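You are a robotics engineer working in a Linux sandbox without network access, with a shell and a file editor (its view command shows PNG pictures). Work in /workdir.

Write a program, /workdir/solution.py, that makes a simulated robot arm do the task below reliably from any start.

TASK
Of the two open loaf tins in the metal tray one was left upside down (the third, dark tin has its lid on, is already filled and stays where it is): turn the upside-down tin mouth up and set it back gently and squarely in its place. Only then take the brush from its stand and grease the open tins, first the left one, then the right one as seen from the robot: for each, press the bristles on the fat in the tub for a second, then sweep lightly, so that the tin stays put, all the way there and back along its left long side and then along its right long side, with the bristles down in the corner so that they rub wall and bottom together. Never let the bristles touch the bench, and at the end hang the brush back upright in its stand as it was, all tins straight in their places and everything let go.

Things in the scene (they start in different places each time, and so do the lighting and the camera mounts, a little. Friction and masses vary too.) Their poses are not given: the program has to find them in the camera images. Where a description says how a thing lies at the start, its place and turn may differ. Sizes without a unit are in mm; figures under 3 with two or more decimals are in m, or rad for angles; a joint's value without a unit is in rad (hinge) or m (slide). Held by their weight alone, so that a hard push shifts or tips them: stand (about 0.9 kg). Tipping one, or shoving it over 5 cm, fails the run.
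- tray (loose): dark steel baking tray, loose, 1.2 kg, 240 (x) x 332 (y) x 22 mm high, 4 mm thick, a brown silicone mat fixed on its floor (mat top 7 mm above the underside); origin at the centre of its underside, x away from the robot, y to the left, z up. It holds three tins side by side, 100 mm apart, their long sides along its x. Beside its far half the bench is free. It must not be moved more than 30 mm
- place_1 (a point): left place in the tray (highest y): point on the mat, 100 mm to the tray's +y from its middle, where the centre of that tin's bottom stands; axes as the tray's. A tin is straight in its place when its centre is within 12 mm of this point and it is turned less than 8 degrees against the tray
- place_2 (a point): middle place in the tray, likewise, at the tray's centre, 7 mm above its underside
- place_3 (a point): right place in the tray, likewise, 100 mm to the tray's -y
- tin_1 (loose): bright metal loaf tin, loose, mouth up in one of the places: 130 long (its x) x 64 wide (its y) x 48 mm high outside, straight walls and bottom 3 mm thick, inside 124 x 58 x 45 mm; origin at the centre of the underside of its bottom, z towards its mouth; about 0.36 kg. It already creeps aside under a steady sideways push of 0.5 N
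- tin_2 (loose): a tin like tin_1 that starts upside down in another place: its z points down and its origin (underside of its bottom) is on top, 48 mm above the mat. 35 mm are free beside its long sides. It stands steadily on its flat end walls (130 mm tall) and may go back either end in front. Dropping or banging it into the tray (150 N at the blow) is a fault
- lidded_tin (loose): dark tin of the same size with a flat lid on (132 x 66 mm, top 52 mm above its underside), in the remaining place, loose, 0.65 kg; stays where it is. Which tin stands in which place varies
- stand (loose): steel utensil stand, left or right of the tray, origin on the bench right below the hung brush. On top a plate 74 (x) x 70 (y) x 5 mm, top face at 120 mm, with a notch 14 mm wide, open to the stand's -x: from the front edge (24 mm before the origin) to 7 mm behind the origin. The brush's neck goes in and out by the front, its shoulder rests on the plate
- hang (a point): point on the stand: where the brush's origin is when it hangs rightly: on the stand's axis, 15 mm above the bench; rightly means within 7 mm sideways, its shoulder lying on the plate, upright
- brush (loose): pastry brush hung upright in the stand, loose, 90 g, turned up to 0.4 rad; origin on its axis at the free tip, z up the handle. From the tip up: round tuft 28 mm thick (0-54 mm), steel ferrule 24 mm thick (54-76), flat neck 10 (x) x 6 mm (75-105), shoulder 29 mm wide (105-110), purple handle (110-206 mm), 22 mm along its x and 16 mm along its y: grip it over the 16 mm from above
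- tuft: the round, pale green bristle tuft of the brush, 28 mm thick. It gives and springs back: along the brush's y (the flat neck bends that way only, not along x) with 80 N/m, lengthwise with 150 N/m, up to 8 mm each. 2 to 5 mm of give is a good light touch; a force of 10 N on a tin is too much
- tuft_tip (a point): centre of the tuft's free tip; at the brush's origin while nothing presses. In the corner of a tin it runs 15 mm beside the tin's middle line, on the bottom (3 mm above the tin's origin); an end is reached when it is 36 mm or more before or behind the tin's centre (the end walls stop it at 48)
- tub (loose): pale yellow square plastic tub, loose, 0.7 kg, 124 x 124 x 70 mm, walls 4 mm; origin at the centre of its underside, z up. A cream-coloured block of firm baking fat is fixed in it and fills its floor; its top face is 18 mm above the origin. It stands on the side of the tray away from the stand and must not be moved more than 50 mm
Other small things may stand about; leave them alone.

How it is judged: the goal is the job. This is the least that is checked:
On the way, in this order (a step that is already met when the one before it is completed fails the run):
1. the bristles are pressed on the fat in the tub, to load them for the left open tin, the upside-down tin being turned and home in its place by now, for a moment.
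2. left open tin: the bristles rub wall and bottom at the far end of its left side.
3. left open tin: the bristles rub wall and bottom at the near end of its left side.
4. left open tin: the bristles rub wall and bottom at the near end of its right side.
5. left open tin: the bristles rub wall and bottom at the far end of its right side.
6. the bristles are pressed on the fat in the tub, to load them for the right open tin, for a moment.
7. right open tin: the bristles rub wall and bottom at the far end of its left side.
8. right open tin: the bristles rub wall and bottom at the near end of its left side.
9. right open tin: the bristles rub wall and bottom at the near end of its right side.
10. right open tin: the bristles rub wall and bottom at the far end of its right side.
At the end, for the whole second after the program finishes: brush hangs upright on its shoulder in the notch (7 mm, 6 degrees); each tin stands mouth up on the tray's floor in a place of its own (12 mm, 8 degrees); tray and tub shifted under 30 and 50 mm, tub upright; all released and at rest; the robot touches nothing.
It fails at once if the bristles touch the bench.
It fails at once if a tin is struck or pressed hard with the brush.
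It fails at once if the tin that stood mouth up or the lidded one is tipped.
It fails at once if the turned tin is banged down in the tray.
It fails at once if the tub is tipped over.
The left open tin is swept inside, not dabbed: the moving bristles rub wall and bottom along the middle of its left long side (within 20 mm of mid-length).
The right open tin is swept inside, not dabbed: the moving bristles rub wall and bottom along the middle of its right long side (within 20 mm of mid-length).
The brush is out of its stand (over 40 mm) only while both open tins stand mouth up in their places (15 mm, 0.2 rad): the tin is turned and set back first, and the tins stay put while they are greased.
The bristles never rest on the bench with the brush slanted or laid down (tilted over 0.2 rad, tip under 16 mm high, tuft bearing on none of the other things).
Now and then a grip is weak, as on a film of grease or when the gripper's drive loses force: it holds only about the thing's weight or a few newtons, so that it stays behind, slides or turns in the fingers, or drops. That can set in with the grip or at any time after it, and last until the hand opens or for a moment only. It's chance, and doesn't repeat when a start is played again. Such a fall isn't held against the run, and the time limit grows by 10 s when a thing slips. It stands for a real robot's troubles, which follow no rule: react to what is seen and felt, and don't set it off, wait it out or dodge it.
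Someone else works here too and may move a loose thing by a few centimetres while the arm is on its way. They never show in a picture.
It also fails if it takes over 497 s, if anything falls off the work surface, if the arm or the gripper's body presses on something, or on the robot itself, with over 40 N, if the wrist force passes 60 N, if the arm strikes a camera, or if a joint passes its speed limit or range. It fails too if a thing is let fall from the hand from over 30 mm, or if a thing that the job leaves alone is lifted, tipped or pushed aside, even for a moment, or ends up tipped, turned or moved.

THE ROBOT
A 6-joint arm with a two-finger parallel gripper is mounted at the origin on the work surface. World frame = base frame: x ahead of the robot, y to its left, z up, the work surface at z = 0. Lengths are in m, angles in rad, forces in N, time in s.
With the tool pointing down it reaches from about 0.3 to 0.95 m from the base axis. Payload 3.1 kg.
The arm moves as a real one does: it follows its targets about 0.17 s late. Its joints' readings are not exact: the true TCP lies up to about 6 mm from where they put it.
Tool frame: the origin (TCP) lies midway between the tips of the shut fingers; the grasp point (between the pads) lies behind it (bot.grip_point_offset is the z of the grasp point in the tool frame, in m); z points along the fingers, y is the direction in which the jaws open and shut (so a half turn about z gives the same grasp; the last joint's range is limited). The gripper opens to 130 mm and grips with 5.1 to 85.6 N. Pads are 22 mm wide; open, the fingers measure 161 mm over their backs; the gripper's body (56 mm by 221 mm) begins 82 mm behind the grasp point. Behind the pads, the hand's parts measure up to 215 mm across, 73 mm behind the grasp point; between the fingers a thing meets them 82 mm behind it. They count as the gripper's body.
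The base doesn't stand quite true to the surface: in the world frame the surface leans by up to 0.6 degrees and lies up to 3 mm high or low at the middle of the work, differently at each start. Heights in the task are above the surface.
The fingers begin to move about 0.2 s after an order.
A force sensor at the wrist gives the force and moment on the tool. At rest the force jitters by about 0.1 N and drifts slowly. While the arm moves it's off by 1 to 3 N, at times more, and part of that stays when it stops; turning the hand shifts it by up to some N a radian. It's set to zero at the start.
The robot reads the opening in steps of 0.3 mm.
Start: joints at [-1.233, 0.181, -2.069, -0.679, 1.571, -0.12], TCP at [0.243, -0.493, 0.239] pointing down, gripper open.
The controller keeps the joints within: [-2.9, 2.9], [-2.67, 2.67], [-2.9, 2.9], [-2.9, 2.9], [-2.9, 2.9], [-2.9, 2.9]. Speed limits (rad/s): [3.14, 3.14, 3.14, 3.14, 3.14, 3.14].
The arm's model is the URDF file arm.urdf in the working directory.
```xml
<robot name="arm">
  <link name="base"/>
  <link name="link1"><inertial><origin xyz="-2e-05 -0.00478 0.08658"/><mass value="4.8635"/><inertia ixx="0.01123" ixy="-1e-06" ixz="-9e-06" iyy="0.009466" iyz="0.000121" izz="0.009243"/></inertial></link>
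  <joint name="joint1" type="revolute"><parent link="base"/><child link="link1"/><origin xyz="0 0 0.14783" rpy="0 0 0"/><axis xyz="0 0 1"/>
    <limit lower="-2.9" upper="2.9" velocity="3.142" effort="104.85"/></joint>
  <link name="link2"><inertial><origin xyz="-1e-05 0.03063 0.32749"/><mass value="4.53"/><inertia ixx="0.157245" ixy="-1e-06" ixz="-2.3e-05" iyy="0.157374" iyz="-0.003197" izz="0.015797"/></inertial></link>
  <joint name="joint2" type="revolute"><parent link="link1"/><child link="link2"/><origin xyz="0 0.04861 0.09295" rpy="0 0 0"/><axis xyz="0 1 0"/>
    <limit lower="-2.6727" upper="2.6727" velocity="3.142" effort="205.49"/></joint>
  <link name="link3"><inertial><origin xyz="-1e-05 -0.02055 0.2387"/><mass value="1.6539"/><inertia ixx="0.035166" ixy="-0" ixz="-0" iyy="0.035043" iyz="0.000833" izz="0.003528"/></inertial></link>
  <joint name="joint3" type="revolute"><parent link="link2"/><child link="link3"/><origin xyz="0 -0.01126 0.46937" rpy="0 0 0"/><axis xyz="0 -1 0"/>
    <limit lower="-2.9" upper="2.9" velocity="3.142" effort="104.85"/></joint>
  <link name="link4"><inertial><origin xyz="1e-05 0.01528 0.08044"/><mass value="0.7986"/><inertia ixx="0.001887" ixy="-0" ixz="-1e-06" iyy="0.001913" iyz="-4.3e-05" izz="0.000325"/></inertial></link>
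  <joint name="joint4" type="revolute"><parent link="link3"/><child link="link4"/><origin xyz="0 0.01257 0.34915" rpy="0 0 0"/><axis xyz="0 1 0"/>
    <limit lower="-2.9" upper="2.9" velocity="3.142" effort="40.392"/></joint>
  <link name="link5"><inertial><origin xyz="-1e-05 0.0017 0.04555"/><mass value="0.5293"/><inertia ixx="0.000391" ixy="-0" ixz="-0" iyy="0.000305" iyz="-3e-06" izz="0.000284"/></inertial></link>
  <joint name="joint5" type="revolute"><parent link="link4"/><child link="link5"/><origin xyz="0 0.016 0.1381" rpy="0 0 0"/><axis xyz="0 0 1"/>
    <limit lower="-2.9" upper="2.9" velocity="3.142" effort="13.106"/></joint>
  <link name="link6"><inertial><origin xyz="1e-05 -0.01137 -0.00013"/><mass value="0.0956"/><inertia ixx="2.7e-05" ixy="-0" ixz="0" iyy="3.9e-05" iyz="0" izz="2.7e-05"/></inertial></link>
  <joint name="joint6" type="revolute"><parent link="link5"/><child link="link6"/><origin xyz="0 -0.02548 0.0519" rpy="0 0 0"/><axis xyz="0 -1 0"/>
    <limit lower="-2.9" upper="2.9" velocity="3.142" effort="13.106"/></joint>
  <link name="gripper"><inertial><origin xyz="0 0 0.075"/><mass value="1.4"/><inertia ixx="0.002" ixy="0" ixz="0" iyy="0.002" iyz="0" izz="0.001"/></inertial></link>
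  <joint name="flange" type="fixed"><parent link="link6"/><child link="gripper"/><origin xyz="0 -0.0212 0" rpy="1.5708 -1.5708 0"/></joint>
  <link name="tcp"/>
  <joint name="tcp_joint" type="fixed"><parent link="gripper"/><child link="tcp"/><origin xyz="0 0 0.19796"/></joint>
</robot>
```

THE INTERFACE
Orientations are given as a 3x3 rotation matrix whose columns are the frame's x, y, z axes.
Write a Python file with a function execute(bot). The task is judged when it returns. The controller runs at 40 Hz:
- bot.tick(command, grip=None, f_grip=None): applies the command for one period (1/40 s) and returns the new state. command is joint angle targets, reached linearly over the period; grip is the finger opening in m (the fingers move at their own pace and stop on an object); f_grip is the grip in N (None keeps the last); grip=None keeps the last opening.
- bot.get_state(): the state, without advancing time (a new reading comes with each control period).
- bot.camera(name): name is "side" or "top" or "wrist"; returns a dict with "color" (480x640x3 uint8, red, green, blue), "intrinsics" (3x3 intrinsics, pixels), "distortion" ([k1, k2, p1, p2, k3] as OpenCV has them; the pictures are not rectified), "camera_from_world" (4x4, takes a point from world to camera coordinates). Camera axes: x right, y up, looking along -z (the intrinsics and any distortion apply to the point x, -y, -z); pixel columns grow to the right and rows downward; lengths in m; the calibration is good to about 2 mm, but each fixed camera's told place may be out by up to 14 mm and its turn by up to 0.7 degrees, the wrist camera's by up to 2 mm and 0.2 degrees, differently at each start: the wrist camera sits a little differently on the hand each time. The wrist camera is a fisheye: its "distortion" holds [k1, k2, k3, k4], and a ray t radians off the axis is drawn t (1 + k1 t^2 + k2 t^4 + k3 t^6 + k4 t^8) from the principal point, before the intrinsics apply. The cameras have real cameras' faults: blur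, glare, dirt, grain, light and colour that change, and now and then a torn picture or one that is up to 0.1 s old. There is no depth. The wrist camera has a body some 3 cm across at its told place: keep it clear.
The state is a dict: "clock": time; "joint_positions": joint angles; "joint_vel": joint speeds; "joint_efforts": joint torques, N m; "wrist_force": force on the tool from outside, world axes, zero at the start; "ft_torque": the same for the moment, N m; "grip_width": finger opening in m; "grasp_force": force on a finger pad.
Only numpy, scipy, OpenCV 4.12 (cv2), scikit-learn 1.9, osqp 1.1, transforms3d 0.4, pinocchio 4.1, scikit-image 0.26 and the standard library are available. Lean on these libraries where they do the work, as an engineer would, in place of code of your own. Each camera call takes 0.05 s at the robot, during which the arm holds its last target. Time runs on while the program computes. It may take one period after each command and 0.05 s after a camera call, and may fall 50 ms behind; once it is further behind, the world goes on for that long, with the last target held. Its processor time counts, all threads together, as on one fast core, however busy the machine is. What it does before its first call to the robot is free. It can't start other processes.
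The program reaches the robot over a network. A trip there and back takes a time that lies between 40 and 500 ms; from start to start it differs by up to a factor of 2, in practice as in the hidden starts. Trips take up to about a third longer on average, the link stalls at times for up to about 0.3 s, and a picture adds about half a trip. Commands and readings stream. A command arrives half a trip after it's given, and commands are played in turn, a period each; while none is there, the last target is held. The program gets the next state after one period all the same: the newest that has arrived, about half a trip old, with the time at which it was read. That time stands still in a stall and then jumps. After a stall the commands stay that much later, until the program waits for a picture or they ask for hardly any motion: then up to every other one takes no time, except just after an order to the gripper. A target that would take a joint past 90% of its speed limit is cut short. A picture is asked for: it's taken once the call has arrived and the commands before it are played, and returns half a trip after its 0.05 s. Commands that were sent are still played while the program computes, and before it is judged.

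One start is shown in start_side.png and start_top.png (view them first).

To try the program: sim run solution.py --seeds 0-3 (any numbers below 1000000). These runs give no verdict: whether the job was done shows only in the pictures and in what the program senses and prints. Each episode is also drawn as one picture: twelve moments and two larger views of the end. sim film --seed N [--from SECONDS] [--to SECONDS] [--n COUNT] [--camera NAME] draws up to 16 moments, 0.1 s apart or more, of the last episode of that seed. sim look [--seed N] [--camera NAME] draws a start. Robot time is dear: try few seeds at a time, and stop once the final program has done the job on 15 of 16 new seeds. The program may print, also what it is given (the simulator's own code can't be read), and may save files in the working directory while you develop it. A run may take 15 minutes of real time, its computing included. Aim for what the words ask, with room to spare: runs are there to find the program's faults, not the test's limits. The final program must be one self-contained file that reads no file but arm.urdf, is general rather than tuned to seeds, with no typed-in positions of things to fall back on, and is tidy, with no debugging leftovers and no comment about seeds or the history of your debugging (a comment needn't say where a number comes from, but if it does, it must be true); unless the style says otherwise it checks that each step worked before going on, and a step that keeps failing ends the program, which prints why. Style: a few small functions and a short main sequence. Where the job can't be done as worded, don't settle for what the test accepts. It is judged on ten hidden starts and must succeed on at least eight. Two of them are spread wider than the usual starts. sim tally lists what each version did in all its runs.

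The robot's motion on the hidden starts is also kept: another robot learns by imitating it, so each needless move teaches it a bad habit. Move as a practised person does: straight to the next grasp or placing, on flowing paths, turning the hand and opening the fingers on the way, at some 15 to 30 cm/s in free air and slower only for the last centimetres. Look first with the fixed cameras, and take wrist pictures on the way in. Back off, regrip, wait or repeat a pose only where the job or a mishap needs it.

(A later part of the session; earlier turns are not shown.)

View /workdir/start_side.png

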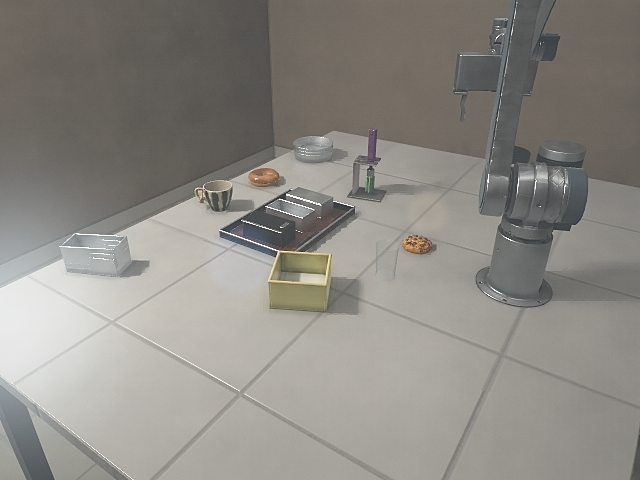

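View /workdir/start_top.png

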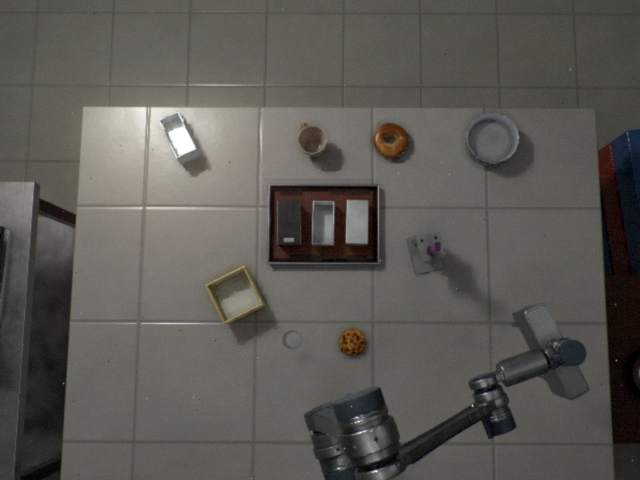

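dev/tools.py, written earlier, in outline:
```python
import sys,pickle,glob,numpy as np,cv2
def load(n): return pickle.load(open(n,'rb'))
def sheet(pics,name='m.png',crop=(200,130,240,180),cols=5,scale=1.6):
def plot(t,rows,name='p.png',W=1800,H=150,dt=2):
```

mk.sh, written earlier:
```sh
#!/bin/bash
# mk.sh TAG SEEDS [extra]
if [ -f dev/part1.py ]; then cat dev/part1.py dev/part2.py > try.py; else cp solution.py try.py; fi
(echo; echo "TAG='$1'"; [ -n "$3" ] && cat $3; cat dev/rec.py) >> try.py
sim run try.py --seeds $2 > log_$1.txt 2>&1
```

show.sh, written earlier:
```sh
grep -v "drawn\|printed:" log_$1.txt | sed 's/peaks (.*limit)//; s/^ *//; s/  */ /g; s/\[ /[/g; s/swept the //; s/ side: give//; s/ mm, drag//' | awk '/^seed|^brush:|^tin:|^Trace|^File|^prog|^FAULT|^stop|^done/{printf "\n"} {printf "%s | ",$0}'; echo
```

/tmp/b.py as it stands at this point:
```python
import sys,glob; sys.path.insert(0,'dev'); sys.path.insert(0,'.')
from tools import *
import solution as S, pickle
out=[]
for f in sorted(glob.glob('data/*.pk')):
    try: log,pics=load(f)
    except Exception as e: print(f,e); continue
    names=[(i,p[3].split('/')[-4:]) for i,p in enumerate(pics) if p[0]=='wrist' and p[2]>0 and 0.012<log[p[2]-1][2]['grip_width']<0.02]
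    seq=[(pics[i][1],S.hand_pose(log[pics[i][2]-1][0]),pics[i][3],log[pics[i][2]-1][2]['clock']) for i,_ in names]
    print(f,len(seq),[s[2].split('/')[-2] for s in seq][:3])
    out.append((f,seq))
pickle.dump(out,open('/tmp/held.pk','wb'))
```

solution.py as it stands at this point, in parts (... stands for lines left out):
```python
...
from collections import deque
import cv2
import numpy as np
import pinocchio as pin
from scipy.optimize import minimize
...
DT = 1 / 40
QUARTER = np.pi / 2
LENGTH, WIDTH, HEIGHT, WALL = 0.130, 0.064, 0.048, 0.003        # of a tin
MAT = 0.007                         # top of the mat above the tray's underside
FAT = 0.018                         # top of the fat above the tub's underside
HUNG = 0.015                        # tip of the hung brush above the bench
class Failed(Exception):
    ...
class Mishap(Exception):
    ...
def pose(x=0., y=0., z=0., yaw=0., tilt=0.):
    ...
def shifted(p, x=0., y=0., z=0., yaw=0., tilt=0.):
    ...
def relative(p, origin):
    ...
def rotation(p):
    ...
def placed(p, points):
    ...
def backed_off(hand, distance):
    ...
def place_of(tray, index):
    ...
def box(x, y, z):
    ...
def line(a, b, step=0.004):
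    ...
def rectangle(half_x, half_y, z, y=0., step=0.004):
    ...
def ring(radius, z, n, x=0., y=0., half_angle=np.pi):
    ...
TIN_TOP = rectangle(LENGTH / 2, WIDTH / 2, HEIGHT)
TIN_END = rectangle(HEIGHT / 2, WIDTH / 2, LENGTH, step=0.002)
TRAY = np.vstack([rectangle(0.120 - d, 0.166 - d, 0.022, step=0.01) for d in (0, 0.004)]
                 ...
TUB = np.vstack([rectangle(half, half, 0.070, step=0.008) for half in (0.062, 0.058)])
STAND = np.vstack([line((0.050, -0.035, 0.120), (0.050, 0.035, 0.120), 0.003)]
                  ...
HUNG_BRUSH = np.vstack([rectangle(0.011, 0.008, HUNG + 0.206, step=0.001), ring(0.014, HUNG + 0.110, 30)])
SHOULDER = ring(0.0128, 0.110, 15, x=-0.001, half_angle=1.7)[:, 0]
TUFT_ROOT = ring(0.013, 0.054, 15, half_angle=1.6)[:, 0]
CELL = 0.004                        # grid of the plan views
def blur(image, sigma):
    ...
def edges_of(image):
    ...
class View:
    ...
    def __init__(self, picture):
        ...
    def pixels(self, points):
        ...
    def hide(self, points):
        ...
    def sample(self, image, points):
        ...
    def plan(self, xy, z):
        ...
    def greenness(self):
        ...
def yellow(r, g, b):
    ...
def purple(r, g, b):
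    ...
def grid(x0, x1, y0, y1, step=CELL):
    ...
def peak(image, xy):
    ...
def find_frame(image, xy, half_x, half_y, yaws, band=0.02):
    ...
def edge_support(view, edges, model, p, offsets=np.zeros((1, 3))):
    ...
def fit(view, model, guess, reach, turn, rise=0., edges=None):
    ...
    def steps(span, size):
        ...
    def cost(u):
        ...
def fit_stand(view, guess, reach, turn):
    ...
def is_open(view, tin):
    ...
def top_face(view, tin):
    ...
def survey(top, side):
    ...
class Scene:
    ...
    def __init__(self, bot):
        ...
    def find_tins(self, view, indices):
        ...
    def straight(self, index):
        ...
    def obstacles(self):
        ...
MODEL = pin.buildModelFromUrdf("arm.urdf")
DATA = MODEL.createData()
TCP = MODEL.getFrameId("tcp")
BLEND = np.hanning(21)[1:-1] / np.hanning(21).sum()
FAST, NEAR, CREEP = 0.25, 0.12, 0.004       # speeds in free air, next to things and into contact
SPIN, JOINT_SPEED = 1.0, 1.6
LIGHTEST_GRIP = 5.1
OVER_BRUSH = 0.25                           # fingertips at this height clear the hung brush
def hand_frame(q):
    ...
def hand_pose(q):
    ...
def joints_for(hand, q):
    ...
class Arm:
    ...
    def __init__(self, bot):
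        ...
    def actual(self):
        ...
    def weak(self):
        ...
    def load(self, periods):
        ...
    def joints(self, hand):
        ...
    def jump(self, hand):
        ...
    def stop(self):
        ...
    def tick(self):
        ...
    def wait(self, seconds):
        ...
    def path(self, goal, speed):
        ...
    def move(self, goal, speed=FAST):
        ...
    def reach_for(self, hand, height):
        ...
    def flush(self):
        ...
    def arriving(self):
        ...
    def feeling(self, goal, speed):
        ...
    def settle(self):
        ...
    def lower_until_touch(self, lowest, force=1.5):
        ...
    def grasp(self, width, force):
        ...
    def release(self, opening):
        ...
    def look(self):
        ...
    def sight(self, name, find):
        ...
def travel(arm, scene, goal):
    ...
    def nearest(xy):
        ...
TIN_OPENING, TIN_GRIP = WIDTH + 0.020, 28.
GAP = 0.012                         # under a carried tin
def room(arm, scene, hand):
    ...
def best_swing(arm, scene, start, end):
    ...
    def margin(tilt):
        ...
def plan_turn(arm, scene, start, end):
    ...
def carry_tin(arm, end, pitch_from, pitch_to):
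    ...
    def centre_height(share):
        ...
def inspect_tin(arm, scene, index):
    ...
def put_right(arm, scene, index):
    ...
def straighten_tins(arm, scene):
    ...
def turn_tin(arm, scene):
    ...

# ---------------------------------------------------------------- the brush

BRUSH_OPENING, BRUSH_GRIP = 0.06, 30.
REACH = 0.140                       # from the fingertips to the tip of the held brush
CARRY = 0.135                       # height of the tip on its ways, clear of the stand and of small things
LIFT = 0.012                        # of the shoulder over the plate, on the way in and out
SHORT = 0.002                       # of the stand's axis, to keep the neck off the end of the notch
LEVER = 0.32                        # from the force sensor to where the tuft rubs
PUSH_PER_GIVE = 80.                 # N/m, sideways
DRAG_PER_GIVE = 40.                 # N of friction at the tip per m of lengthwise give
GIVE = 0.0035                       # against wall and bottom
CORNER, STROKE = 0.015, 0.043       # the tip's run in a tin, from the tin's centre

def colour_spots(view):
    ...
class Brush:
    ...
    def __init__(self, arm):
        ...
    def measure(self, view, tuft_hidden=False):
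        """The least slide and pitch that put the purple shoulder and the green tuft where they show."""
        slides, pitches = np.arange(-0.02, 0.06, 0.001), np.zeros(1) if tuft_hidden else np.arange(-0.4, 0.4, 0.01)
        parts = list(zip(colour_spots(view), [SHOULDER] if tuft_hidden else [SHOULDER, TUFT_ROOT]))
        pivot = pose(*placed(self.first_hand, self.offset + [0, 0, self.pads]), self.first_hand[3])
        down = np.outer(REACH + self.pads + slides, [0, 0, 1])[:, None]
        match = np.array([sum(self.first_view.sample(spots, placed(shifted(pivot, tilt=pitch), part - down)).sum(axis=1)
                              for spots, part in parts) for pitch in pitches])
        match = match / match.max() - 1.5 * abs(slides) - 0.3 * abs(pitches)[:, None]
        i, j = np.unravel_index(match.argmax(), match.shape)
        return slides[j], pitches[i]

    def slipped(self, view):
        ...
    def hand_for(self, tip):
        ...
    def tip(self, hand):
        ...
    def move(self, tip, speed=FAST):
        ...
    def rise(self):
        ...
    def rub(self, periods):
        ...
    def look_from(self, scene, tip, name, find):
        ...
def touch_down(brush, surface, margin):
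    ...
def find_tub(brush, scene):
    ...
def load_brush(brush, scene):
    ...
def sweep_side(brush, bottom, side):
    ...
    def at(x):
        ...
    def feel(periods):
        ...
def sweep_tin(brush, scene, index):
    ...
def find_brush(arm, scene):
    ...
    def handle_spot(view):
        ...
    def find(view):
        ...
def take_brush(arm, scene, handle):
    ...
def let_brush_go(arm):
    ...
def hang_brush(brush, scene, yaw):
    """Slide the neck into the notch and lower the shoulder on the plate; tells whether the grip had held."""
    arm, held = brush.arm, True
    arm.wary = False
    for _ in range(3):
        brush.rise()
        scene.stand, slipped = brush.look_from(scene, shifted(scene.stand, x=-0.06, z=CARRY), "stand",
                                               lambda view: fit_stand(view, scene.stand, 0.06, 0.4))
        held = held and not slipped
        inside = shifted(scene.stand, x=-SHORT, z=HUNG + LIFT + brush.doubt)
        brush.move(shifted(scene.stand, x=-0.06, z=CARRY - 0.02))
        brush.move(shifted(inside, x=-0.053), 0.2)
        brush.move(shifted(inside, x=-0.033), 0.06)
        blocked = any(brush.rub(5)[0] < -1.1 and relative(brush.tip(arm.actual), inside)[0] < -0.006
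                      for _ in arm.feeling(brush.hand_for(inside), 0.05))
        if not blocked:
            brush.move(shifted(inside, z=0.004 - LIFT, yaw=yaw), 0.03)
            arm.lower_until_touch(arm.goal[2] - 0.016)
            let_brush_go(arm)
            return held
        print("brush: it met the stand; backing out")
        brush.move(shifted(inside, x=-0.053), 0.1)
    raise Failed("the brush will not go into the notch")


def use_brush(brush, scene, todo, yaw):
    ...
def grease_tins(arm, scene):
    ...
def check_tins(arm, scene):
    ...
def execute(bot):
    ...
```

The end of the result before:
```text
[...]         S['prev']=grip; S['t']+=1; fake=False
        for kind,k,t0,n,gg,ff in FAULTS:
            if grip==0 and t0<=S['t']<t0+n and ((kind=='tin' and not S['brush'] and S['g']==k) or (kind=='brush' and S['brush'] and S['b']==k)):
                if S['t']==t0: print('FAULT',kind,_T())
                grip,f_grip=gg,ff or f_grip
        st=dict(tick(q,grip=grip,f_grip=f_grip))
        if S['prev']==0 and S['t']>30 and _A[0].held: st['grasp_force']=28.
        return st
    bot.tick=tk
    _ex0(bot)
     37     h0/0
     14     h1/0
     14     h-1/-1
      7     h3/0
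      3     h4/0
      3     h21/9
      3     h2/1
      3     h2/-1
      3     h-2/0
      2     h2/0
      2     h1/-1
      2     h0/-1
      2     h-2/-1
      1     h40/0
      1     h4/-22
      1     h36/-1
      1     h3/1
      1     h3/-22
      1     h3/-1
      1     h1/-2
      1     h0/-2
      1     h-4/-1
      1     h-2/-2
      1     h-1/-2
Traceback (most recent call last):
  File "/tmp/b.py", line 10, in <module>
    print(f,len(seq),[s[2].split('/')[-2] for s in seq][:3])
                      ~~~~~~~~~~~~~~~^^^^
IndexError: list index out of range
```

```bash
cd /workdir && sed -i "s/\[s\[2\].split('\/')\[-2\] for s in seq\]\[:3\]/[s[2][-30:] for s in seq][:3]/" /tmp/b.py && python3 /tmp/b.py
```

```text
data/a_feac368c.pk 8 ['look', 'look', 'look']
data/b_fea1201b.pk 7 ['take_brush/__init__/look', 'take_brush/look', 'find_tub/look_down/sight/look']
data/b_fea675c1.pk 6 ['take_brush/__init__/look', 'take_brush/look', 'find_tub/look_down/sight/look']
data/b_fea7d062.pk 7 ['take_brush/__init__/look', 'take_brush/look', 'find_tub/look_down/sight/look']
data/b_feaa03fb.pk 3 ['take_brush/__init__/look', 'take_brush/look', 'find_tub/look_down/sight/look']
data/c113_fea7984a.pk 9 ['_tins/take_brush/__init__/look', 'grease_tins/take_brush/look', '/find_tub/look_from/sight/look']
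data/c_fea05113.pk 12 ['_tins/take_brush/__init__/look', 'grease_tins/take_brush/look', '/find_tub/look_down/sight/look']
data/c_fea0d319.pk 0 []
data/c_fea321df.pk 7 ['_tins/take_brush/__init__/look', 'grease_tins/take_brush/look', '/find_tub/look_down/sight/look']
data/c_fea56dbb.pk 7 ['_tins/take_brush/__init__/look', 'grease_tins/take_brush/look', '/find_tub/look_down/sight/look']
data/c_fea8054d.pk 7 ['_tins/take_brush/__init__/look', 'grease_tins/take_brush/look', '/find_tub/look_down/sight/look']
data/c_fea8b6b6.pk 7 ['_tins/take_brush/__init__/look', 'grease_tins/take_brush/look', '/find_tub/look_down/sight/look']
data/c_fea96389.pk 7 ['_tins/take_brush/__init__/look', 'grease_tins/take_brush/look', '/find_tub/look_down/sight/look']
data/c_feaa03fb.pk 7 ['_tins/take_brush/__init__/look', 'grease_tins/take_brush/look', '/find_tub/look_down/sight/look']
data/d_fea0baa0.pk 7 ['_tins/take_brush/__init__/look', 'grease_tins/take_brush/look', '/find_tub/look_down/sight/look']
data/d_fea3af02.pk 7 ['_tins/take_brush/__init__/look', 'grease_tins/take_brush/look', '/find_tub/look_down/sight/look']
data/d_fea4c548.pk 7 ['_tins/take_brush/__init__/look', 'grease_tins/take_brush/look', '/find_tub/look_down/sight/look']
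data/d_fea5115d.pk 7 ['_tins/take_brush/__init__/look', 'grease_tins/take_brush/look', '/find_tub/look_down/sight/look']
data/d_fea62d37.pk 7 ['_tins/take_brush/__init__/look', 'grease_tins/take_brush/look', '/find_tub/look_down/sight/look']
data/d_fea6a08e.pk 7 ['_tins/take_brush/__init__/look', 'grease_tins/take_brush/look', '/find_tub/look_down/sight/look']
data/d_fea915cc.pk 7 ['_tins/take_brush/__init__/look', 'grease_tins/take_brush/look', '/find_tub/look_down/sight/look']
data/d_feaa5dd5.pk 12 ['_tins/take_brush/__init__/look', 'grease_tins/take_brush/look', '/find_tub/look_down/sight/look']
data/d_feac74dd.pk 7 ['_tins/take_brush/__init__/look', 'grease_tins/take_brush/look', '/find_tub/look_down/sight/look']
data/d_fead208f.pk 7 ['_tins/take_brush/__init__/look', 'grease_tins/take_brush/look', '/find_tub/look_down/sight/look']
data/e_fea2676e.pk 7 ['_tins/take_brush/__init__/look', 'grease_tins/take_brush/look', '/find_tub/look_from/sight/look']
data/e_feab543d.pk 7 ['_tins/take_brush/__init__/look', 'grease_tins/take_brush/look', '/find_tub/look_from/sight/look']
data/f1_fea32d68.pk 11 ['_tins/take_brush/__init__/look', 'grease_tins/take_brush/look', '/find_tub/look_from/sight/look']
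data/f2_feac6f4a.pk 0 []
data/f3_fea9a48a.pk 13 ['_tins/take_brush/__init__/look', 'grease_tins/take_brush/look', '/find_tub/look_from/sight/look']
data/g_fe9f5fa0.pk 7 ['_tins/take_brush/__init__/look', 'grease_tins/take_brush/look', '/find_tub/look_from/sight/look']
data/g_fea4a3e4.pk 7 ['_tins/take_brush/__init__/look', 'grease_tins/take_brush/look', '/find_tub/look_from/sight/look']
data/g_fea64957.pk 7 ['_tins/take_brush/__init__/look', 'grease_tins/take_brush/look', '/find_tub/look_from/sight/look']
data/g_fea8c84d.pk 0 []
data/g_feabf41d.pk 7 ['_tins/take_brush/__init__/look', 'grease_tins/take_brush/look', '/find_tub/look_from/sight/look']
data/g_fead95d6.pk 7 ['_tins/take_brush/__init__/look', 'grease_tins/take_brush/look', '/find_tub/look_from/sight/look']
data/h_fe9f5fa0.pk 7 ['_tins/take_brush/__init__/look', 'grease_tins/take_brush/look', '/find_tub/look_from/sight/look']
data/h_fea1a692.pk 7 ['_tins/take_brush/__init__/look', 'grease_tins/take_brush/look', '/find_tub/look_from/sight/look']
data/h_fea8c84d.pk 7 ['_tins/take_brush/__init__/look', 'grease_tins/take_brush/look', '/find_tub/look_from/sight/look']
data/h_fea9346b.pk 7 ['_tins/take_brush/__init__/look', 'grease_tins/take_brush/look', '/find_tub/look_from/sight/look']
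data/h_fea9fa68.pk 7 ['_tins/take_brush/__init__/look', 'grease_tins/take_brush/look', '/find_tub/look_from/sight/look']
data/h_feaeb951.pk 7 ['_tins/take_brush/__init__/look', 'grease_tins/take_brush/look', '/find_tub/look_from/sight/look']
Traceback (most recent call last):
  File "/tmp/b.py", line 8, in <module>
    names=[(i,p[3].split('/')[-4:]) for i,p in enumerate(pics) if p[0]=='wrist' and p[2]>0 and 0.012<log[p[2]-1][2]['grip_width']<0.02]
                                                                                    ^^^^^^
TypeError: '>' not supported between instances of 'dict' and 'int'
```

```bash
cd /workdir && sed -i "s/glob.glob('data\/\*.pk')/glob.glob('data\/*_*.pk')/" /tmp/b.py && python3 /tmp/b.py >/dev/null; cat > dev/t28.py <<'E'
import sys,pickle; sys.path.insert(0,'dev'); sys.path.insert(0,'.')
from tools import *
import solution as S
from solution import *
class A:
    class bot: grip_point_offset=GP if 0 else None
import re
def brushes():
    for f,seq in pickle.load(open('/tmp/held.pk','rb')):
        if f.startswith('data/a_'): continue
        for pic,hand,who,t in seq:
            v=View(pic)
            if '__init__' in who:
                a=A(); a.bot=type('B',(),dict(grip_point_offset=GPO)); a.look=lambda v=v:v; a.goal=hand
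                b=S.Brush(a); yield f,None,None,None
            else: yield f,b,v,who.endswith('take_brush/look')
GPO=-0.011
if __name__=='__main__':
    for f,b,v,hid in brushes():
        if b is None: print('\n',f[5:-3].ljust(14),end=''); continue
        s0=b.measure(v,True)[0]
        if hid: print(f'[{s0*1e3:3.0f}]',end=' '); continue
        s,p=b.measure(v); print(f'{s0*1e3:3.0f}|{s*1e3:3.0f}/{p*100:3.0f} ',end=' ')
E
grep -rh "grip_point_offset\|GPO" dev/t*.py dev/probe.py log_*.txt | head -5; python3 dev/t28.py
```

```text
    class bot: grip_point_offset=GP if 0 else None
                a=A(); a.bot=type('B',(),dict(grip_point_offset=GPO)); a.look=lambda v=v:v; a.goal=hand
GPO=-0.011
    s=bot.get_state(); print(s, bot.grip_point_offset,[a for a in dir(bot) if a[0]!='_'])

 b_fea1201b    [  0]   0|  0/  0    0| -1/ -1    0|  0/  0    0| -1/ -1    0| -1/ -1  
 b_fea675c1    [  1]   1|  2/ -1    4|  2/ -1    1|  2/ -1    4|  2/ -1  
 b_fea7d062    [  0]   0|  0/  0    0|  0/  0    0|  0/  0    0|  0/  0    0|  0/  0  
 b_feaa03fb    [  0]   0|  2/  1  
 c113_fea7984a [  0]   0|  0/  0    0|  3/  1    0|  0/  0    0|  0/  0    0| 21/  9    0| 21/  9    0| 21/  9  
 c_fea05113    [  5]   5|  7/  1    6|  9/  1    5|  5/  0  
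 c_fea05113    [  0]   0|  0/  0    1|  1/  0    0|  0/  0    1|  1/  0    0|  0/  0  
 c_fea321df    [  0]   0|  0/  0    1|  1/  0    0|  0/  0    0|  1/  0    0|  0/  0  
 c_fea56dbb    [  0]   0|  0/  0    0|  2/  1   -1|  1/  1    0|  0/  0    0|  0/  0  
 c_fea8054d    [  3]   0| -1/ -1    3|  2/ -1    0| -1/ -1    3|  3/  0    0| -1/ -1  
 c_fea8b6b6    [  1]   1|  0/ -1    1|  4/  0    0| -1/ -1    1|  1/  0    1|  1/  0  
 c_fea96389    [  1]   1| -1/ -1    1|  0/ -1    0| -1/ -1    1|  0/ -1    0| -1/ -1  
 c_feaa03fb    [  0]   0|  0/  0    0|  2/  0    0|  0/  0    0|  2/  0   -1| -1/  0  
 d_fea0baa0    [  1]   0| -1/ -1    1|  0/ -1    0| -1/ -1    1|  0/ -1    1| -1/ -1  
 d_fea3af02    [  3]   3|  3/  0    3|  3/  0    3|  3/  0    3|  3/  0    2|  3/  0  
 d_fea4c548    [  0]  -3| -4/ -1    0|  0/  0   -3|  0/  0    0|  0/  0    0|  0/  0  
 d_fea5115d    [  0]   0|  0/  0    0|  0/  0   -1|  0/  0    0|  0/  0   -1|  0/  0  
 d_fea62d37    [  0]   0|  0/  0    0|  0/  0    0|  0/  0    0|  0/  0    0|  0/  0  
 d_fea6a08e    [  0]   0| -1/ -1    1|  0/ -1    0| -1/ -1    1| -1/ -1    0| -1/ -1  
 d_fea915cc    [  1]   1|  0/ -1    1|  2/  0    1|  0/ -1    1|  2/  0    0| -1/ -1  
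 d_feaa5dd5    [  1]  -3| -1/  0    2|  0/ -3   16|  4/ -7  
 d_feaa5dd5    [  0]   0| -1/ -1    1|  0/ -1    0| -1/ -1    0| -1/ -1    0| -1/ -1  
 d_feac74dd    [  3]   0|  3/  0    3|  3/  0    0|  3/  0    3|  3/  0    0|  3/  0  
 d_fead208f    [  0]   0| -2/ -1    0| -1/ -1    0| -2/ -1    0|  0/  0   -1| -2/ -1  
 e_fea2676e    [  0]   0| -1/ -1    1|  2/  0    1|  1/  0    2|  2/  0    0| -1/ -1  
 e_feab543d    [  3]   0|  0/ -1    3|  3/  0    0|  0/ -1    3|  3/  0    0|  1/ -1  
 f1_fea32d68   [  0]  39| 40/  0   39| 36/ -1  
 f1_fea32d68   [  3]   3|  2/ -1    3|  2/ -1    3|  3/  0    3|  2/ -1    3|  0/ -2  
 f3_fea9a48a   [  3]   3|  3/  0    4|  1/ -2   44|  3/-22   44|  4/-22  
 f3_fea9a48a   [  0]   0|  0/  0    1|  3/  1    0|  0/  0    1|  1/  0    0|  0/  0  
 g_fe9f5fa0    [  0]   0| -2/ -1    0|  0/  0    0| -2/ -1    0| -1/ -1    0|  0/  0  
 g_fea4a3e4    [  0]   0| -1/ -1    0| -1/ -1    0| -1/ -1    0| -1/ -1    0| -1/ -1  
 g_fea64957    [  0]   0|  0/  0    0| -1/ -1    0|  0/  0    0|  0/  0    0|  0/  0  
 g_feabf41d    [  4]   4|  4/  0    1| -1/ -2    1|  0/ -1    1|  3/ -1    4|  4/  0  
 g_fead95d6    [  0]  -4| -4/ -1    0|  1/  0    0|  0/  0    0|  0/  0    0|  0/  0  
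 h_fe9f5fa0    [  1]   0| -1/ -1    1|  1/  0    0| -1/ -1    0| -1/ -1    0| -1/ -1  
 h_fea1a692    [  0]   0|  0/  0    0|  0/  0    0|  0/  0    0|  0/  0    0|  2/  1  
 h_fea8c84d    [  1]   0|  0/  0    1|  1/  0    0|  0/  0    1|  2/ -1    0| -1/ -2  
 h_fea9346b    [  0]   0|  0/  0    1|  1/  0    0|  0/  0    0|  1/  0   -3|  0/  0  
 h_fea9fa68    [  1]  -2| -2/  0   -2|  2/  1   -2| -2/  0    0|  2/  1   -3| -2/  0  
 h_feaeb951    [  0]   0|  0/  0    0|  0/  0    0|  0/  0    0|  0/  0    0|  0/  0
```

```bash
cd /workdir && grep -h "^ *{'clock" -A12 log_*.txt 2>/dev/null | head -3; cat > dev/t29.py <<'E'
from t28 import *
slides=np.arange(-0.02,0.06,0.001); pitches=np.arange(-0.4,0.4,0.01)
ARCS={'tip':ring(0.014,0.003,15,half_angle=1.2),'root':ring(0.014,0.054,15,half_angle=1.4),'fer':ring(0.012,0.076,15,half_angle=1.2)}
def maps(b,v):
    pivot = pose(*placed(b.first_hand, b.offset + [0, 0, b.pads]), b.first_hand[3])
    down = np.outer(REACH + b.pads + slides, [0, 0, 1])[:, None]
    M={}
    for n,spots,part in zip('sg',colour_spots(v),[SHOULDER,TUFT_ROOT]):
        M[n]=np.array([b.first_view.sample(spots, placed(shifted(pivot, tilt=p), part - down)).sum(axis=1) for p in pitches])
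    for n,arc in ARCS.items():
        M[n]=np.array([edge_support(b.first_view,v.edges,arc,shifted(pivot,tilt=p),-down[:,0]@rotation(shifted(pivot,tilt=p)).T) for p in pitches])
    return M
out=[]
for f,b,v,hid in brushes():
    if b is None: out.append((f,None)); continue
    if not hid: out.append((f,maps(b,v)))
pickle.dump(out,open('/tmp/maps.pk','wb'))
E
python3 dev/t29.py; cat > dev/t30.py <<'E'
import pickle,numpy as np,cv2
slides=np.arange(-0.02,0.06,0.001); pitches=np.arange(-0.4,0.4,0.01)
D=pickle.load(open('/tmp/maps.pk','rb'))
def est(m):
    m=m-1.5*abs(slides)-0.3*abs(pitches)[:,None]; i,j=np.unravel_index(m.argmax(),m.shape); return round(slides[j]*1e3),round(pitches[i]*100)
def n(m): return m/m.max()
V={'old':lambda M:n(M['s']+M['g']),'tip':lambda M:n(M['s']+M['g'])+0.5*M['tip'],'all':lambda M:n(M['s']+M['g'])+0.33*(M['tip']+M['root']+M['fer']),
'tr':lambda M:n(M['s']+M['g'])+0.5*(M['tip']+M['root']),'s+e':lambda M:n(M['s'])+0.5*(M['tip']+M['root'])}
for k,fn in V.items():
    R=[(f[5:-3],est(fn(M))) for f,M in D if M]
    print(k,[r for r in R if abs(r[1][0])>4 or abs(r[1][1])>2]); print()
T=[]
for f,M in D:
    if M and ('c113' in f or 'f1' in f or 'f3' in f):
        T.append(np.vstack([cv2.resize(np.uint8(255*np.clip(n(M[k]),0,1)),None,fx=1,fy=1) for k in M]))
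cv2.imwrite('m.png',cv2.resize(cv2.applyColorMap(np.hstack(T[:18]),cv2.COLORMAP_TURBO),None,fx=1.35,fy=1.35))
E
python3 dev/t30.py
```

```text
old [('c113_fea7984a', (21, 9)), ('c113_fea7984a', (21, 9)), ('c113_fea7984a', (21, 9)), ('c_fea05113', (7, 1)), ('c_fea05113', (9, 1)), ('c_fea05113', (5, 0)), ('d_feaa5dd5', (0, -3)), ('d_feaa5dd5', (4, -7)), ('f1_fea32d68', (40, 0)), ('f1_fea32d68', (36, -1)), ('f3_fea9a48a', (3, -22)), ('f3_fea9a48a', (4, -22))]

tip [('c113_fea7984a', (15, 7)), ('c113_fea7984a', (15, 7)), ('c113_fea7984a', (15, 7)), ('c_fea05113', (7, 1)), ('c_fea05113', (6, 0)), ('c_fea05113', (5, 0)), ('d_feaa5dd5', (0, -3)), ('d_feaa5dd5', (4, -7)), ('f1_fea32d68', (40, 0)), ('f1_fea32d68', (36, -1)), ('f3_fea9a48a', (0, -3)), ('f3_fea9a48a', (3, -22)), ('f3_fea9a48a', (4, -22))]

all [('c113_fea7984a', (34, 12)), ('c113_fea7984a', (14, 7)), ('c113_fea7984a', (34, 12)), ('c113_fea7984a', (39, 13)), ('c113_fea7984a', (39, 13)), ('c_fea05113', (5, 0)), ('c_fea05113', (6, 0)), ('c_fea05113', (5, 0)), ('d_feaa5dd5', (1, -3)), ('d_feaa5dd5', (3, -8)), ('f1_fea32d68', (40, 0)), ('f1_fea32d68', (36, -1)), ('f3_fea9a48a', (0, -3)), ('f3_fea9a48a', (4, -22)), ('f3_fea9a48a', (4, -22))]

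tr [('c113_fea7984a', (15, 7)), ('c113_fea7984a', (15, 7)), ('c113_fea7984a', (15, 7)), ('c_fea05113', (5, 0)), ('c_fea05113', (8, 0)), ('c_fea05113', (5, 0)), ('d_feaa5dd5', (1, -3)), ('d_feaa5dd5', (3, -8)), ('f1_fea32d68', (36, -1)), ('f1_fea32d68', (36, -1)), ('f3_fea9a48a', (0, -3)), ('f3_fea9a48a', (4, -21)), ('f3_fea9a48a', (4, -22)), ('h_fea8c84d', (5, 0))]

s+e [('b_fea1201b', (11, 6)), ('b_fea675c1', (5, 0)), ('b_fea675c1', (30, 10)), ('b_fea675c1', (18, 7)), ('b_fea7d062', (35, 12)), ('b_fea7d062', (15, 7)), ('b_fea7d062', (35, 12)), ('b_fea7d062', (15, 7)), ('b_feaa03fb', (15, 7)), ('c113_fea7984a', (15, 7)), ('c113_fea7984a', (13, 6)), ('c113_fea7984a', (15, 7)), ('c113_fea7984a', (19, 8)), ('c_fea05113', (22, 7)), ('c_fea05113', (20, 6)), ('c_fea05113', (5, 0)), ('c_fea05113', (15, 7)), ('c_fea05113', (12, 6)), ('c_fea05113', (15, 7)), ('c_fea05113', (12, 6)), ('c_fea321df', (29, 11)), ('c_fea321df', (13, 6)), ('c_fea321df', (15, 7)), ('c_fea321df', (13, 6)), ('c_fea56dbb', (15, 7)), ('c_fea56dbb', (32, 12)), ('c_fea8054d', (13, 5)), ('c_fea8054d', (13, 5)), ('c_fea96389', (30, 11)), ('c_fea96389', (13, 6)), ('c_fea96389', (29, 11)), ('c_fea96389', (13, 6)), ('c_feaa03fb', (15, 7)), ('c_feaa03fb', (40, 12)), ('c_feaa03fb', (14, 7)), ('c_feaa03fb', (26, 9)), ('d_fea0baa0', (30, 11)), ('d_fea0baa0', (17, 7)), ('d_fea0baa0', (30, 11)), ('d_fea0baa0', (15, 6)), ('d_fea3af02', (52, 14)), ('d_fea3af02', (52, 14)), ('d_fea3af02', (52, 14)), ('d_fea3af02', (40, 12)), ('d_fea3af02', (45, 13)), ('d_fea4c548', (35, 12)), ('d_fea4c548', (47, 14)), ('d_fea5115d', (28, 11)), ('d_fea5115d', (16, 7)), ('d_fea5115d', (28, 11)), ('d_fea5115d', (17, 7)), ('d_fea62d37', (17, 7)), ('d_fea62d37', (17, 7)), ('d_fea6a08e', (18, 8)), ('d_fea6a08e', (26, 10)), ('d_fea915cc', (15, 7)), ('d_fea915cc', (17, 7)), ('d_feaa5dd5', (14, 7)), ('d_feaa5dd5', (13, 4)), ('d_feaa5dd5', (4, -7)), ('d_feaa5dd5', (12, 6)), ('d_feaa5dd5', (12, 6)), ('d_feac74dd', (18, 7)), ('d_feac74dd', (17, 7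)), ('d_feac74dd', (16, 7)), ('d_feac74dd', (18, 7)), ('d_fead208f', (28, 11)), ('d_fead208f', (29, 11)), ('d_fead208f', (28, 11)), ('d_fead208f', (29, 11)), ('e_fea2676e', (20, 8)), ('e_fea2676e', (16, 7)), ('e_fea2676e', (39, 13)), ('e_feab543d', (35, 11)), ('e_feab543d', (16, 6)), ('e_feab543d', (35, 11)), ('e_feab543d', (35, 11)), ('f1_fea32d68', (40, 0)), ('f1_fea32d68', (57, 4)), ('f1_fea32d68', (14, 6)), ('f1_fea32d68', (12, 5)), ('f3_fea9a48a', (12, 4)), ('f3_fea9a48a', (4, -21)), ('f3_fea9a48a', (5, -21)), ('f3_fea9a48a', (16, 7)), ('f3_fea9a48a', (16, 7)), ('g_fe9f5fa0', (29, 11)), ('g_fe9f5fa0', (13, 6)), ('g_fe9f5fa0', (11, 6)), ('g_fe9f5fa0', (12, 6)), ('g_fea4a3e4', (18, 8)), ('g_fea4a3e4', (18, 8)), ('g_fea4a3e4', (39, 13)), ('g_fea64957', (40, 13)), ('g_fea64957', (26, 10)), ('g_fea64957', (36, 13)), ('g_fea64957', (26, 10)), ('g_fea64957', (48, 14)), ('g_feabf41d', (13, 5)), ('g_feabf41d', (31, 11)), ('g_feabf41d', (16, 6)), ('g_feabf41d', (34, 11)), ('g_fead95d6', (33, 12)), ('g_fead95d6', (11, 6)), ('g_fead95d6', (34, 12)), ('h_fe9f5fa0', (25, 10)), ('h_fe9f5fa0', (13, 6)), ('h_fe9f5fa0', (25, 10)), ('h_fe9f5fa0', (9, 5)), ('h_fea1a692', (12, 6)), ('h_fea1a692', (15, 7)), ('h_fea8c84d', (16, 7)), ('h_fea8c84d', (16, 7)), ('h_fea9346b', (28, 11)), ('h_fea9346b', (15, 7)), ('h_fea9346b', (15, 7)), ('h_fea9346b', (15, 7)), ('h_fea9fa68', (14, 7)), ('h_fea9fa68', (19, 8)), ('h_fea9fa68', (13, 7)), ('h_fea9fa68', (19, 8)), ('h_feaeb951', (57, 15)), ('h_feaeb951', (34, 12)), ('h_feaeb951', (48, 14)), ('h_feaeb951', (33, 12))]
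```

```bash
cd /workdir && cat > dev/t31.py <<'E'
import pickle,numpy as np
slides=np.arange(-0.02,0.06,0.001); pitches=np.arange(-0.4,0.4,0.01)
D=pickle.load(open('/tmp/maps.pk','rb'))
for w in (0,50,100,200,400):
    R=[];mg=[]
    for f,M in D:
        if not M: continue
        m=M['s']+M['g']; m=m/m.max()-1.5*abs(slides)-0.3*abs(pitches)[:,None]-w*np.maximum(np.outer(pitches,slides),0)
        i,j=np.unravel_index(m.argmax(),m.shape); e=(round(slides[j]*1e3),round(pitches[i]*100))
        if abs(e[0])>4 or abs(e[1])>2: R.append((f[5:9],e))
        near=(abs(slides)<0.0086)&(abs(pitches)[:,None]<0.035)
        if f[5:7] not in('f1','f3') and 'aa5dd5' not in f and 'a05113' not in f: mg.append(m[near].max()-m[~near].max())
    print(w,R,np.sort(mg)[:8].round(2))
E
python3 dev/t31.py
```

```text
0 [('c113', (21, 9)), ('c113', (21, 9)), ('c113', (21, 9)), ('c_fe', (7, 1)), ('c_fe', (9, 1)), ('c_fe', (5, 0)), ('d_fe', (0, -3)), ('d_fe', (4, -7)), ('f1_f', (40, 0)), ('f1_f', (36, -1)), ('f3_f', (3, -22)), ('f3_f', (4, -22))] [-0.03 -0.03 -0.03  0.03  0.04  0.04  0.04  0.04]
50 [('c113', (5, 3)), ('c113', (5, 3)), ('c113', (5, 3)), ('c_fe', (7, 1)), ('c_fe', (6, 0)), ('c_fe', (5, 0)), ('d_fe', (0, -3)), ('d_fe', (4, -7)), ('f1_f', (40, 0)), ('f1_f', (36, -1)), ('f3_f', (3, -22)), ('f3_f', (4, -22))] [0.   0.   0.   0.04 0.05 0.05 0.05 0.05]
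100 [('c_fe', (5, 0)), ('c_fe', (6, 0)), ('c_fe', (5, 0)), ('d_fe', (0, -3)), ('d_fe', (4, -7)), ('f1_f', (40, 0)), ('f1_f', (36, -1)), ('f3_f', (3, -22)), ('f3_f', (4, -22))] [0.01 0.01 0.01 0.04 0.05 0.06 0.06 0.06]
200 [('c_fe', (5, 0)), ('c_fe', (6, 0)), ('c_fe', (5, 0)), ('d_fe', (0, -3)), ('d_fe', (4, -7)), ('f1_f', (40, 0)), ('f1_f', (36, -1)), ('f3_f', (3, -22)), ('f3_f', (4, -22))] [0.03 0.03 0.03 0.06 0.07 0.08 0.08 0.08]
400 [('c_fe', (5, 0)), ('c_fe', (6, 0)), ('c_fe', (5, 0)), ('d_fe', (0, -3)), ('d_fe', (4, -7)), ('f1_f', (40, 0)), ('f1_f', (36, -1)), ('f3_f', (3, -22)), ('f3_f', (4, -22))] [0.07 0.08 0.08 0.08 0.09 0.1  0.1  0.1 ]
```

```bash
cd /workdir && cp solution.py dev/v13.py && python3 - <<'E'
s=open('solution.py').read()
a="""        match = match / match.max() - 1.5 * abs(slides) - 0.3 * abs(pitches)[:, None]
"""
b="""        cancelling = np.maximum(np.outer(pitches, slides), 0)   # such pairs look much like no slip at all
        match = match / match.max() - 1.5 * abs(slides) - 0.3 * abs(pitches)[:, None] - 400 * cancelling
"""
assert a in s; s=s.replace(a,b)
a="""    arm, held = brush.arm, True
    arm.wary = False
    for _ in range(3):
"""
b="""    arm, held = brush.arm, True
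    arm.wary = False
    for tries in range(3):
"""
assert a in s; s=s.replace(a,b)
a="""        blocked = any(brush.rub(5)[0] < -1.1 and relative(brush.tip(arm.actual), inside)[0] < -0.006
                      for _ in arm.feeling(brush.hand_for(inside), 0.05))
"""
b="""        in_doubt = tries or brush.slide or brush.pitch
        blocked = any(brush.rub(5)[0] < -1.1 and relative(brush.tip(arm.actual), inside)[0] < -0.006
                      for _ in arm.feeling(brush.hand_for(inside), 0.012 if in_doubt else 0.05))
"""
assert a in s; s=s.replace(a,b)
open('solution.py','w').write(s)
E
./mk.sh k 113,100,104,109 dev/instr.py; bash show.sh k
```

```text

seed 113: ran (108.49 s, 2.63 s of it while the program computed) | : {'wrist_N': 9.31, 'joint_speed': 0.55} | tray [-8 -8 5 2] 0.72 | tin [0 3 0 1] 0.84 | end [-19 11 0 0] 0.54 | 5.0 down | plan [0.68 0.2 ] -0.05 [-30. -35.] | 15.1 low True 9.3 | 25.5 low True 7.2 | tray [1 -1 1 -1] 0.76 | tin [1 0 0 1] 0.84 | end [-21 8 0 1] 0.54 | 28.4 up | stand [0 0 0 21] 0.64 | hdl [1 1 0 41] 0.62 | h0/0 | tub [-5 2 0 -6] 0.57 | h0/0 | 46.6 touch 3.7 | tin [1 -1 0 0] 0.76 | h3/1 | 55.1 touch 1.4 | left 3.4 0.22 N | right 3.9 0.20 N | tub [0 1 0 -1] 0.55 | h0/0 | 74.2 touch 0.1 | tin [-1 0 0 1] 0.73 | h1/0 | 83.3 touch -0.6 | left 3.5 0.22 N | right 3.6 0.21 N | stand [0 0 0 -1] 0.7 | h0/0 | 103.1 low True 2.7 | stand [5 0 0 22] 0.68 | hdl [-5 1 0 36] 0.61 | tray [6 8 0 -1] 0.76 | tin [2 -1 0 2] 0.8 | tin [0 0 0 -1] 0.81 | 
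done: both tins are greased and in their places, and the brush hangs in its stand | data/k_fea7984a.pk | 
seed 100: ran (117.46 s, 2.71 s of it while the program computed) | : {'wrist_N': 15.15, 'joint_speed': 0.54} | tray [7 22 2 -1] 0.74 | tin [3 2 0 0] 0.85 | end [48 1 0 0] 0.56 | 5.1 down | plan [0.7 0.14] -0.05 [-30. -35.] | 15.9 low True 7.9 | 27.5 low True 9.6 | tray [0 0 0 1] 0.76 | tin [-1 0 0 0] 0.82 | end [25 8 0 -2] 0.56 | 30.3 up | stand [-1 -3 0 29] 0.64 | hdl [0 1 0 -30] 0.66 | h0/0 | tub [3 5 0 1] 0.58 | h0/0 | 50.7 touch 0.8 | tin [0 0 0 -1] 0.74 | h0/0 | 59.5 touch -0.4 | left 3.3 0.19 N | right 4.0 0.18 N | tub [0 -1 0 0] 0.57 | h-1/0 | 79.5 touch -0.2 | tin [0 0 0 0] 0.75 | h0/0 | 88.4 touch -0.3 | left 3.6 0.20 N | right 3.7 0.21 N | stand [0 -1 0 -1] 0.68 | h0/0 | 111.6 low True 2.7 | stand [2 0 0 30] 0.65 | hdl [-3 1 0 -33] 0.65 | tray [-8 -22 0 0] 0.76 | tin [-1 -2 0 -2] 0.82 | tin [1 -1 0 2] 0.81 | 
done: both tins are greased and in their places, and the brush hangs in its stand | data/k_fea2b770.pk | 
seed 104: ran (110.39 s, 2.52 s of it while the program computed) | : {'wrist_N': 15.53, 'joint_speed': 0.61} | tray [20 -8 1 0] 0.79 | tin [2 0 0 0] 0.85 | end [46 -8 0 0] 0.55 | 4.0 down | plan [0.56 -0.14] 0.0 [-25. -35.] | 14.5 low True 7.7 | 26.1 low True 9.5 | tray [0 0 1 0] 0.8 | tin [-1 -1 0 0] 0.83 | end [-48 -10 0 0] 0.55 | 29.0 up | stand [2 -2 0 5] 0.63 | hdl [0 1 0 26] 0.61 | h0/0 | tub [4 9 0 6] 0.53 | h0/0 | 47.0 touch 4.7 | tin [1 0 0 0] 0.77 | h0/0 | 55.7 touch 0.4 | left 2.9 0.17 N | right 3.9 0.17 N | tub [0 -1 0 2] 0.53 | h0/0 | 73.8 touch 0.0 | tin [0 -1 0 0] 0.79 | h0/0 | 83.1 touch -0.2 | left 3.5 0.17 N | right 4.0 0.16 N | stand [-1 0 0 0] 0.64 | h0/0 | 104.6 low True 2.7 | stand [2 -2 0 6] 0.65 | hdl [-2 0 0 19] 0.6 | tray [-20 7 0 0] 0.76 | tin [2 2 0 -1] 0.83 | tin [-2 1 0 0] 0.82 | 
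done: both tins are greased and in their places, and the brush hangs in its stand | data/k_feaa3756.pk | 
seed 109: ran (108.42 s, 2.58 s of it while the program computed) | : {'wrist_N': 10.7, 'joint_speed': 0.56} | tray [10 22 5 0] 0.78 | tin [0 3 0 0] 0.85 | end [-24 3 0 -1] 0.45 | 4.1 down | plan [0.66 -0.05] -0.025 [-25. -35.] | 14.6 low True 7.9 | 24.2 low True 3.6 | tray [0 -2 2 0] 0.8 | tin [0 0 0 0] 0.84 | end [25 -10 0 1] 0.47 | 27.1 up | stand [1 -1 0 4] 0.64 | hdl [-1 1 0 23] 0.65 | h3/0 | tub [-4 4 0 -5] 0.59 | h1/0 | 45.1 touch 8.0 | tin [2 1 0 -1] 0.78 | h3/0 | 53.9 touch 2.0 | left 2.9 0.17 N | right 3.9 0.23 N | tub [0 0 0 -1] 0.6 | h1/0 | 73.4 touch 2.2 | tin [0 -1 0 0] 0.76 | h3/0 | 82.2 touch 0.6 | left 4.0 0.20 N | right 3.5 0.23 N | stand [0 -1 0 2] 0.61 | h3/0 | 102.9 low True 3.8 | stand [5 1 0 3] 0.65 | hdl [-5 -1 0 19] 0.64 | tray [-11 -20 0 0] 0.76 | tin [1 0 0 -1] 0.78 | tin [0 -2 0 -1] 0.79 | 
done: both tins are greased and in their places, and the brush hangs in its stand | data/k_fea1fd32.pk | 4 run |
```

```bash
cd /workdir && for t in d e g h k; do echo $t; grep -h "^ *hdl" log_$t.txt | tr -s ' ' | tr '\n' ';'; echo; done; cat > /tmp/c.py <<'E'
import sys; sys.path.insert(0,'dev'); sys.path.insert(0,'.')
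from tools import *
T=[]
for f in ['k_fea7984a','k_fea1fd32','k_feaa3756']:
    log,pics=load(f'data/{f}.pk')
    T+=[p for p in pics if 'find_brush' in p[3]]
sheet(T,crop=(270,150,100,100),cols=6,scale=3)
E
python3 /tmp/c.py
```

View /workdir/m.png

```text
d

e
 hdl [ 1 1 0 -35] 0.61; hdl [ -2 1 0 -36] 0.65; hdl [ -1 2 0 -41] 0.62; hdl [ -4 1 0 -48] 0.65;
g
 hdl [ -2 0 0 -39] 0.72; hdl [ -1 -1 0 -35] 0.69; hdl [ 0 0 0 31] 0.71; hdl [-2 -1 0 30] 0.71; hdl [ -1 0 0 -11] 0.7; hdl [ -2 3 0 -11] 0.71; hdl [ 0 2 0 -21] 0.71; hdl [ -2 -1 0 -24] 0.71; hdl [-1 0 0 30] 0.66; hdl [-3 0 0 24] 0.7;
h
 hdl [ -1 1 0 -22] 0.58; hdl [ -1 -1 0 -25] 0.57; hdl [-1 -1 0 30] 0.62; hdl [-3 0 0 25] 0.65; hdl [ -2 0 0 -22] 0.64; hdl [ -2 -1 0 -26] 0.67; hdl [ 0 -2 0 20] 0.57; hdl [-1 1 0 17] 0.69; hdl [ -1 0 0 -40] 0.67; hdl [ -2 0 0 -40] 0.67; hdl [ -2 -1 0 -34] 0.68; hdl [ -2 -1 0 -28] 0.67;
k
 hdl [ 1 1 0 41] 0.62; hdl [-5 1 0 36] 0.61; hdl [ 0 1 0 -30] 0.66; hdl [ -3 1 0 -33] 0.65; hdl [ 0 1 0 26] 0.61; hdl [-2 0 0 19] 0.6; hdl [-1 1 0 23] 0.65; hdl [-5 -1 0 19] 0.64;
```

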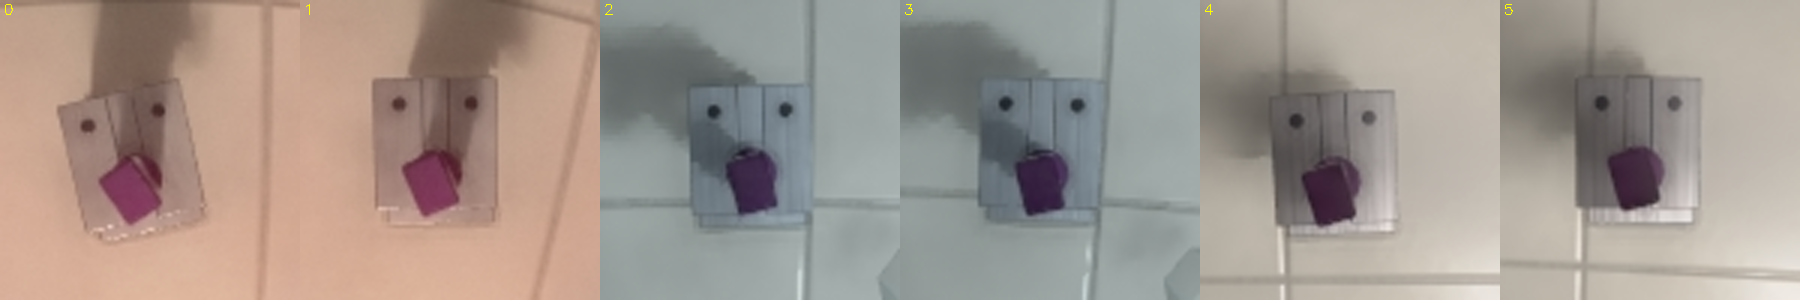

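```bash
cd /workdir && sed -i 's/^SHORT = 0.002 /SHORT = 0.001 /' solution.py && grep -n "^SHORT" solution.py && sim run solution.py --seeds 200-207 > log_w1.txt 2>&1; bash show.sh w1
```

```text
640:SHORT = 0.001                       # of the stand's axis, to keep the neck off the end of the notch

seed 200: ran (111.98 s, 2.19 s of it while the program computed) | : {'wrist_N': 10.28, 'joint_speed': 0.57} | left 3.5 0.22 N | right 3.6 0.21 N | left 3.6 0.22 N | right 3.8 0.21 N | 
done: both tins are greased and in their places, and the brush hangs in its stand | 
seed 201: ran (103.24 s, 2.36 s of it while the program computed) | : {'wrist_N': 10.56, 'joint_speed': 0.6} | left 3.3 0.21 N | right 4.0 0.18 N | left 3.0 0.17 N | right 4.1 0.18 N | 
done: both tins are greased and in their places, and the brush hangs in its stand | 
seed 202: ran (110.82 s, 2.26 s of it while the program computed) | : {'wrist_N': 15.9, 'joint_speed': 0.74} | left 3.6 0.20 N | right 4.0 0.21 N | left 3.6 0.17 N | right 3.8 0.17 N | 
done: both tins are greased and in their places, and the brush hangs in its stand | 
seed 203: ran (106.72 s, 2.06 s of it while the program computed) | : {'wrist_N': 12.34, 'joint_speed': 0.55} | left 3.6 0.20 N | right 3.4 0.21 N | left 3.7 0.20 N | right 3.3 0.21 N | 
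done: both tins are greased and in their places, and the brush hangs in its stand | 
seed 204: ran (107.68 s, 2.17 s of it while the program computed) | : {'wrist_N': 16.35, 'joint_speed': 0.65} | left 3.6 0.20 N | right 3.4 0.18 N | left 3.4 0.19 N | right 3.6 0.17 N | 
done: both tins are greased and in their places, and the brush hangs in its stand | 
seed 205: ran (117.3 s, 2.27 s of it while the program computed) | : {'wrist_N': 14.04, 'joint_speed': 0.55} | left 3.7 0.21 N | right 4.0 0.20 N | left 3.2 0.23 N | right 3.9 0.24 N | 
done: both tins are greased and in their places, and the brush hangs in its stand | 
seed 206: ran (108.63 s, 2.35 s of it while the program computed) | : {'wrist_N': 9.84, 'joint_speed': 0.57} | left 3.8 0.22 N | right 3.3 0.22 N | left 3.9 0.22 N | right 3.5 0.20 N | 
done: both tins are greased and in their places, and the brush hangs in its stand | 
seed 207: ran (103.57 s, 2.11 s of it while the program computed) | : {'wrist_N': 9.92, 'joint_speed': 0.62} | left 3.5 0.24 N | right 4.2 0.24 N | left 3.4 0.21 N | right 4.1 0.22 N | 
done: both tins are greased and in their places, and the brush hangs in its stand | 8 run |
```

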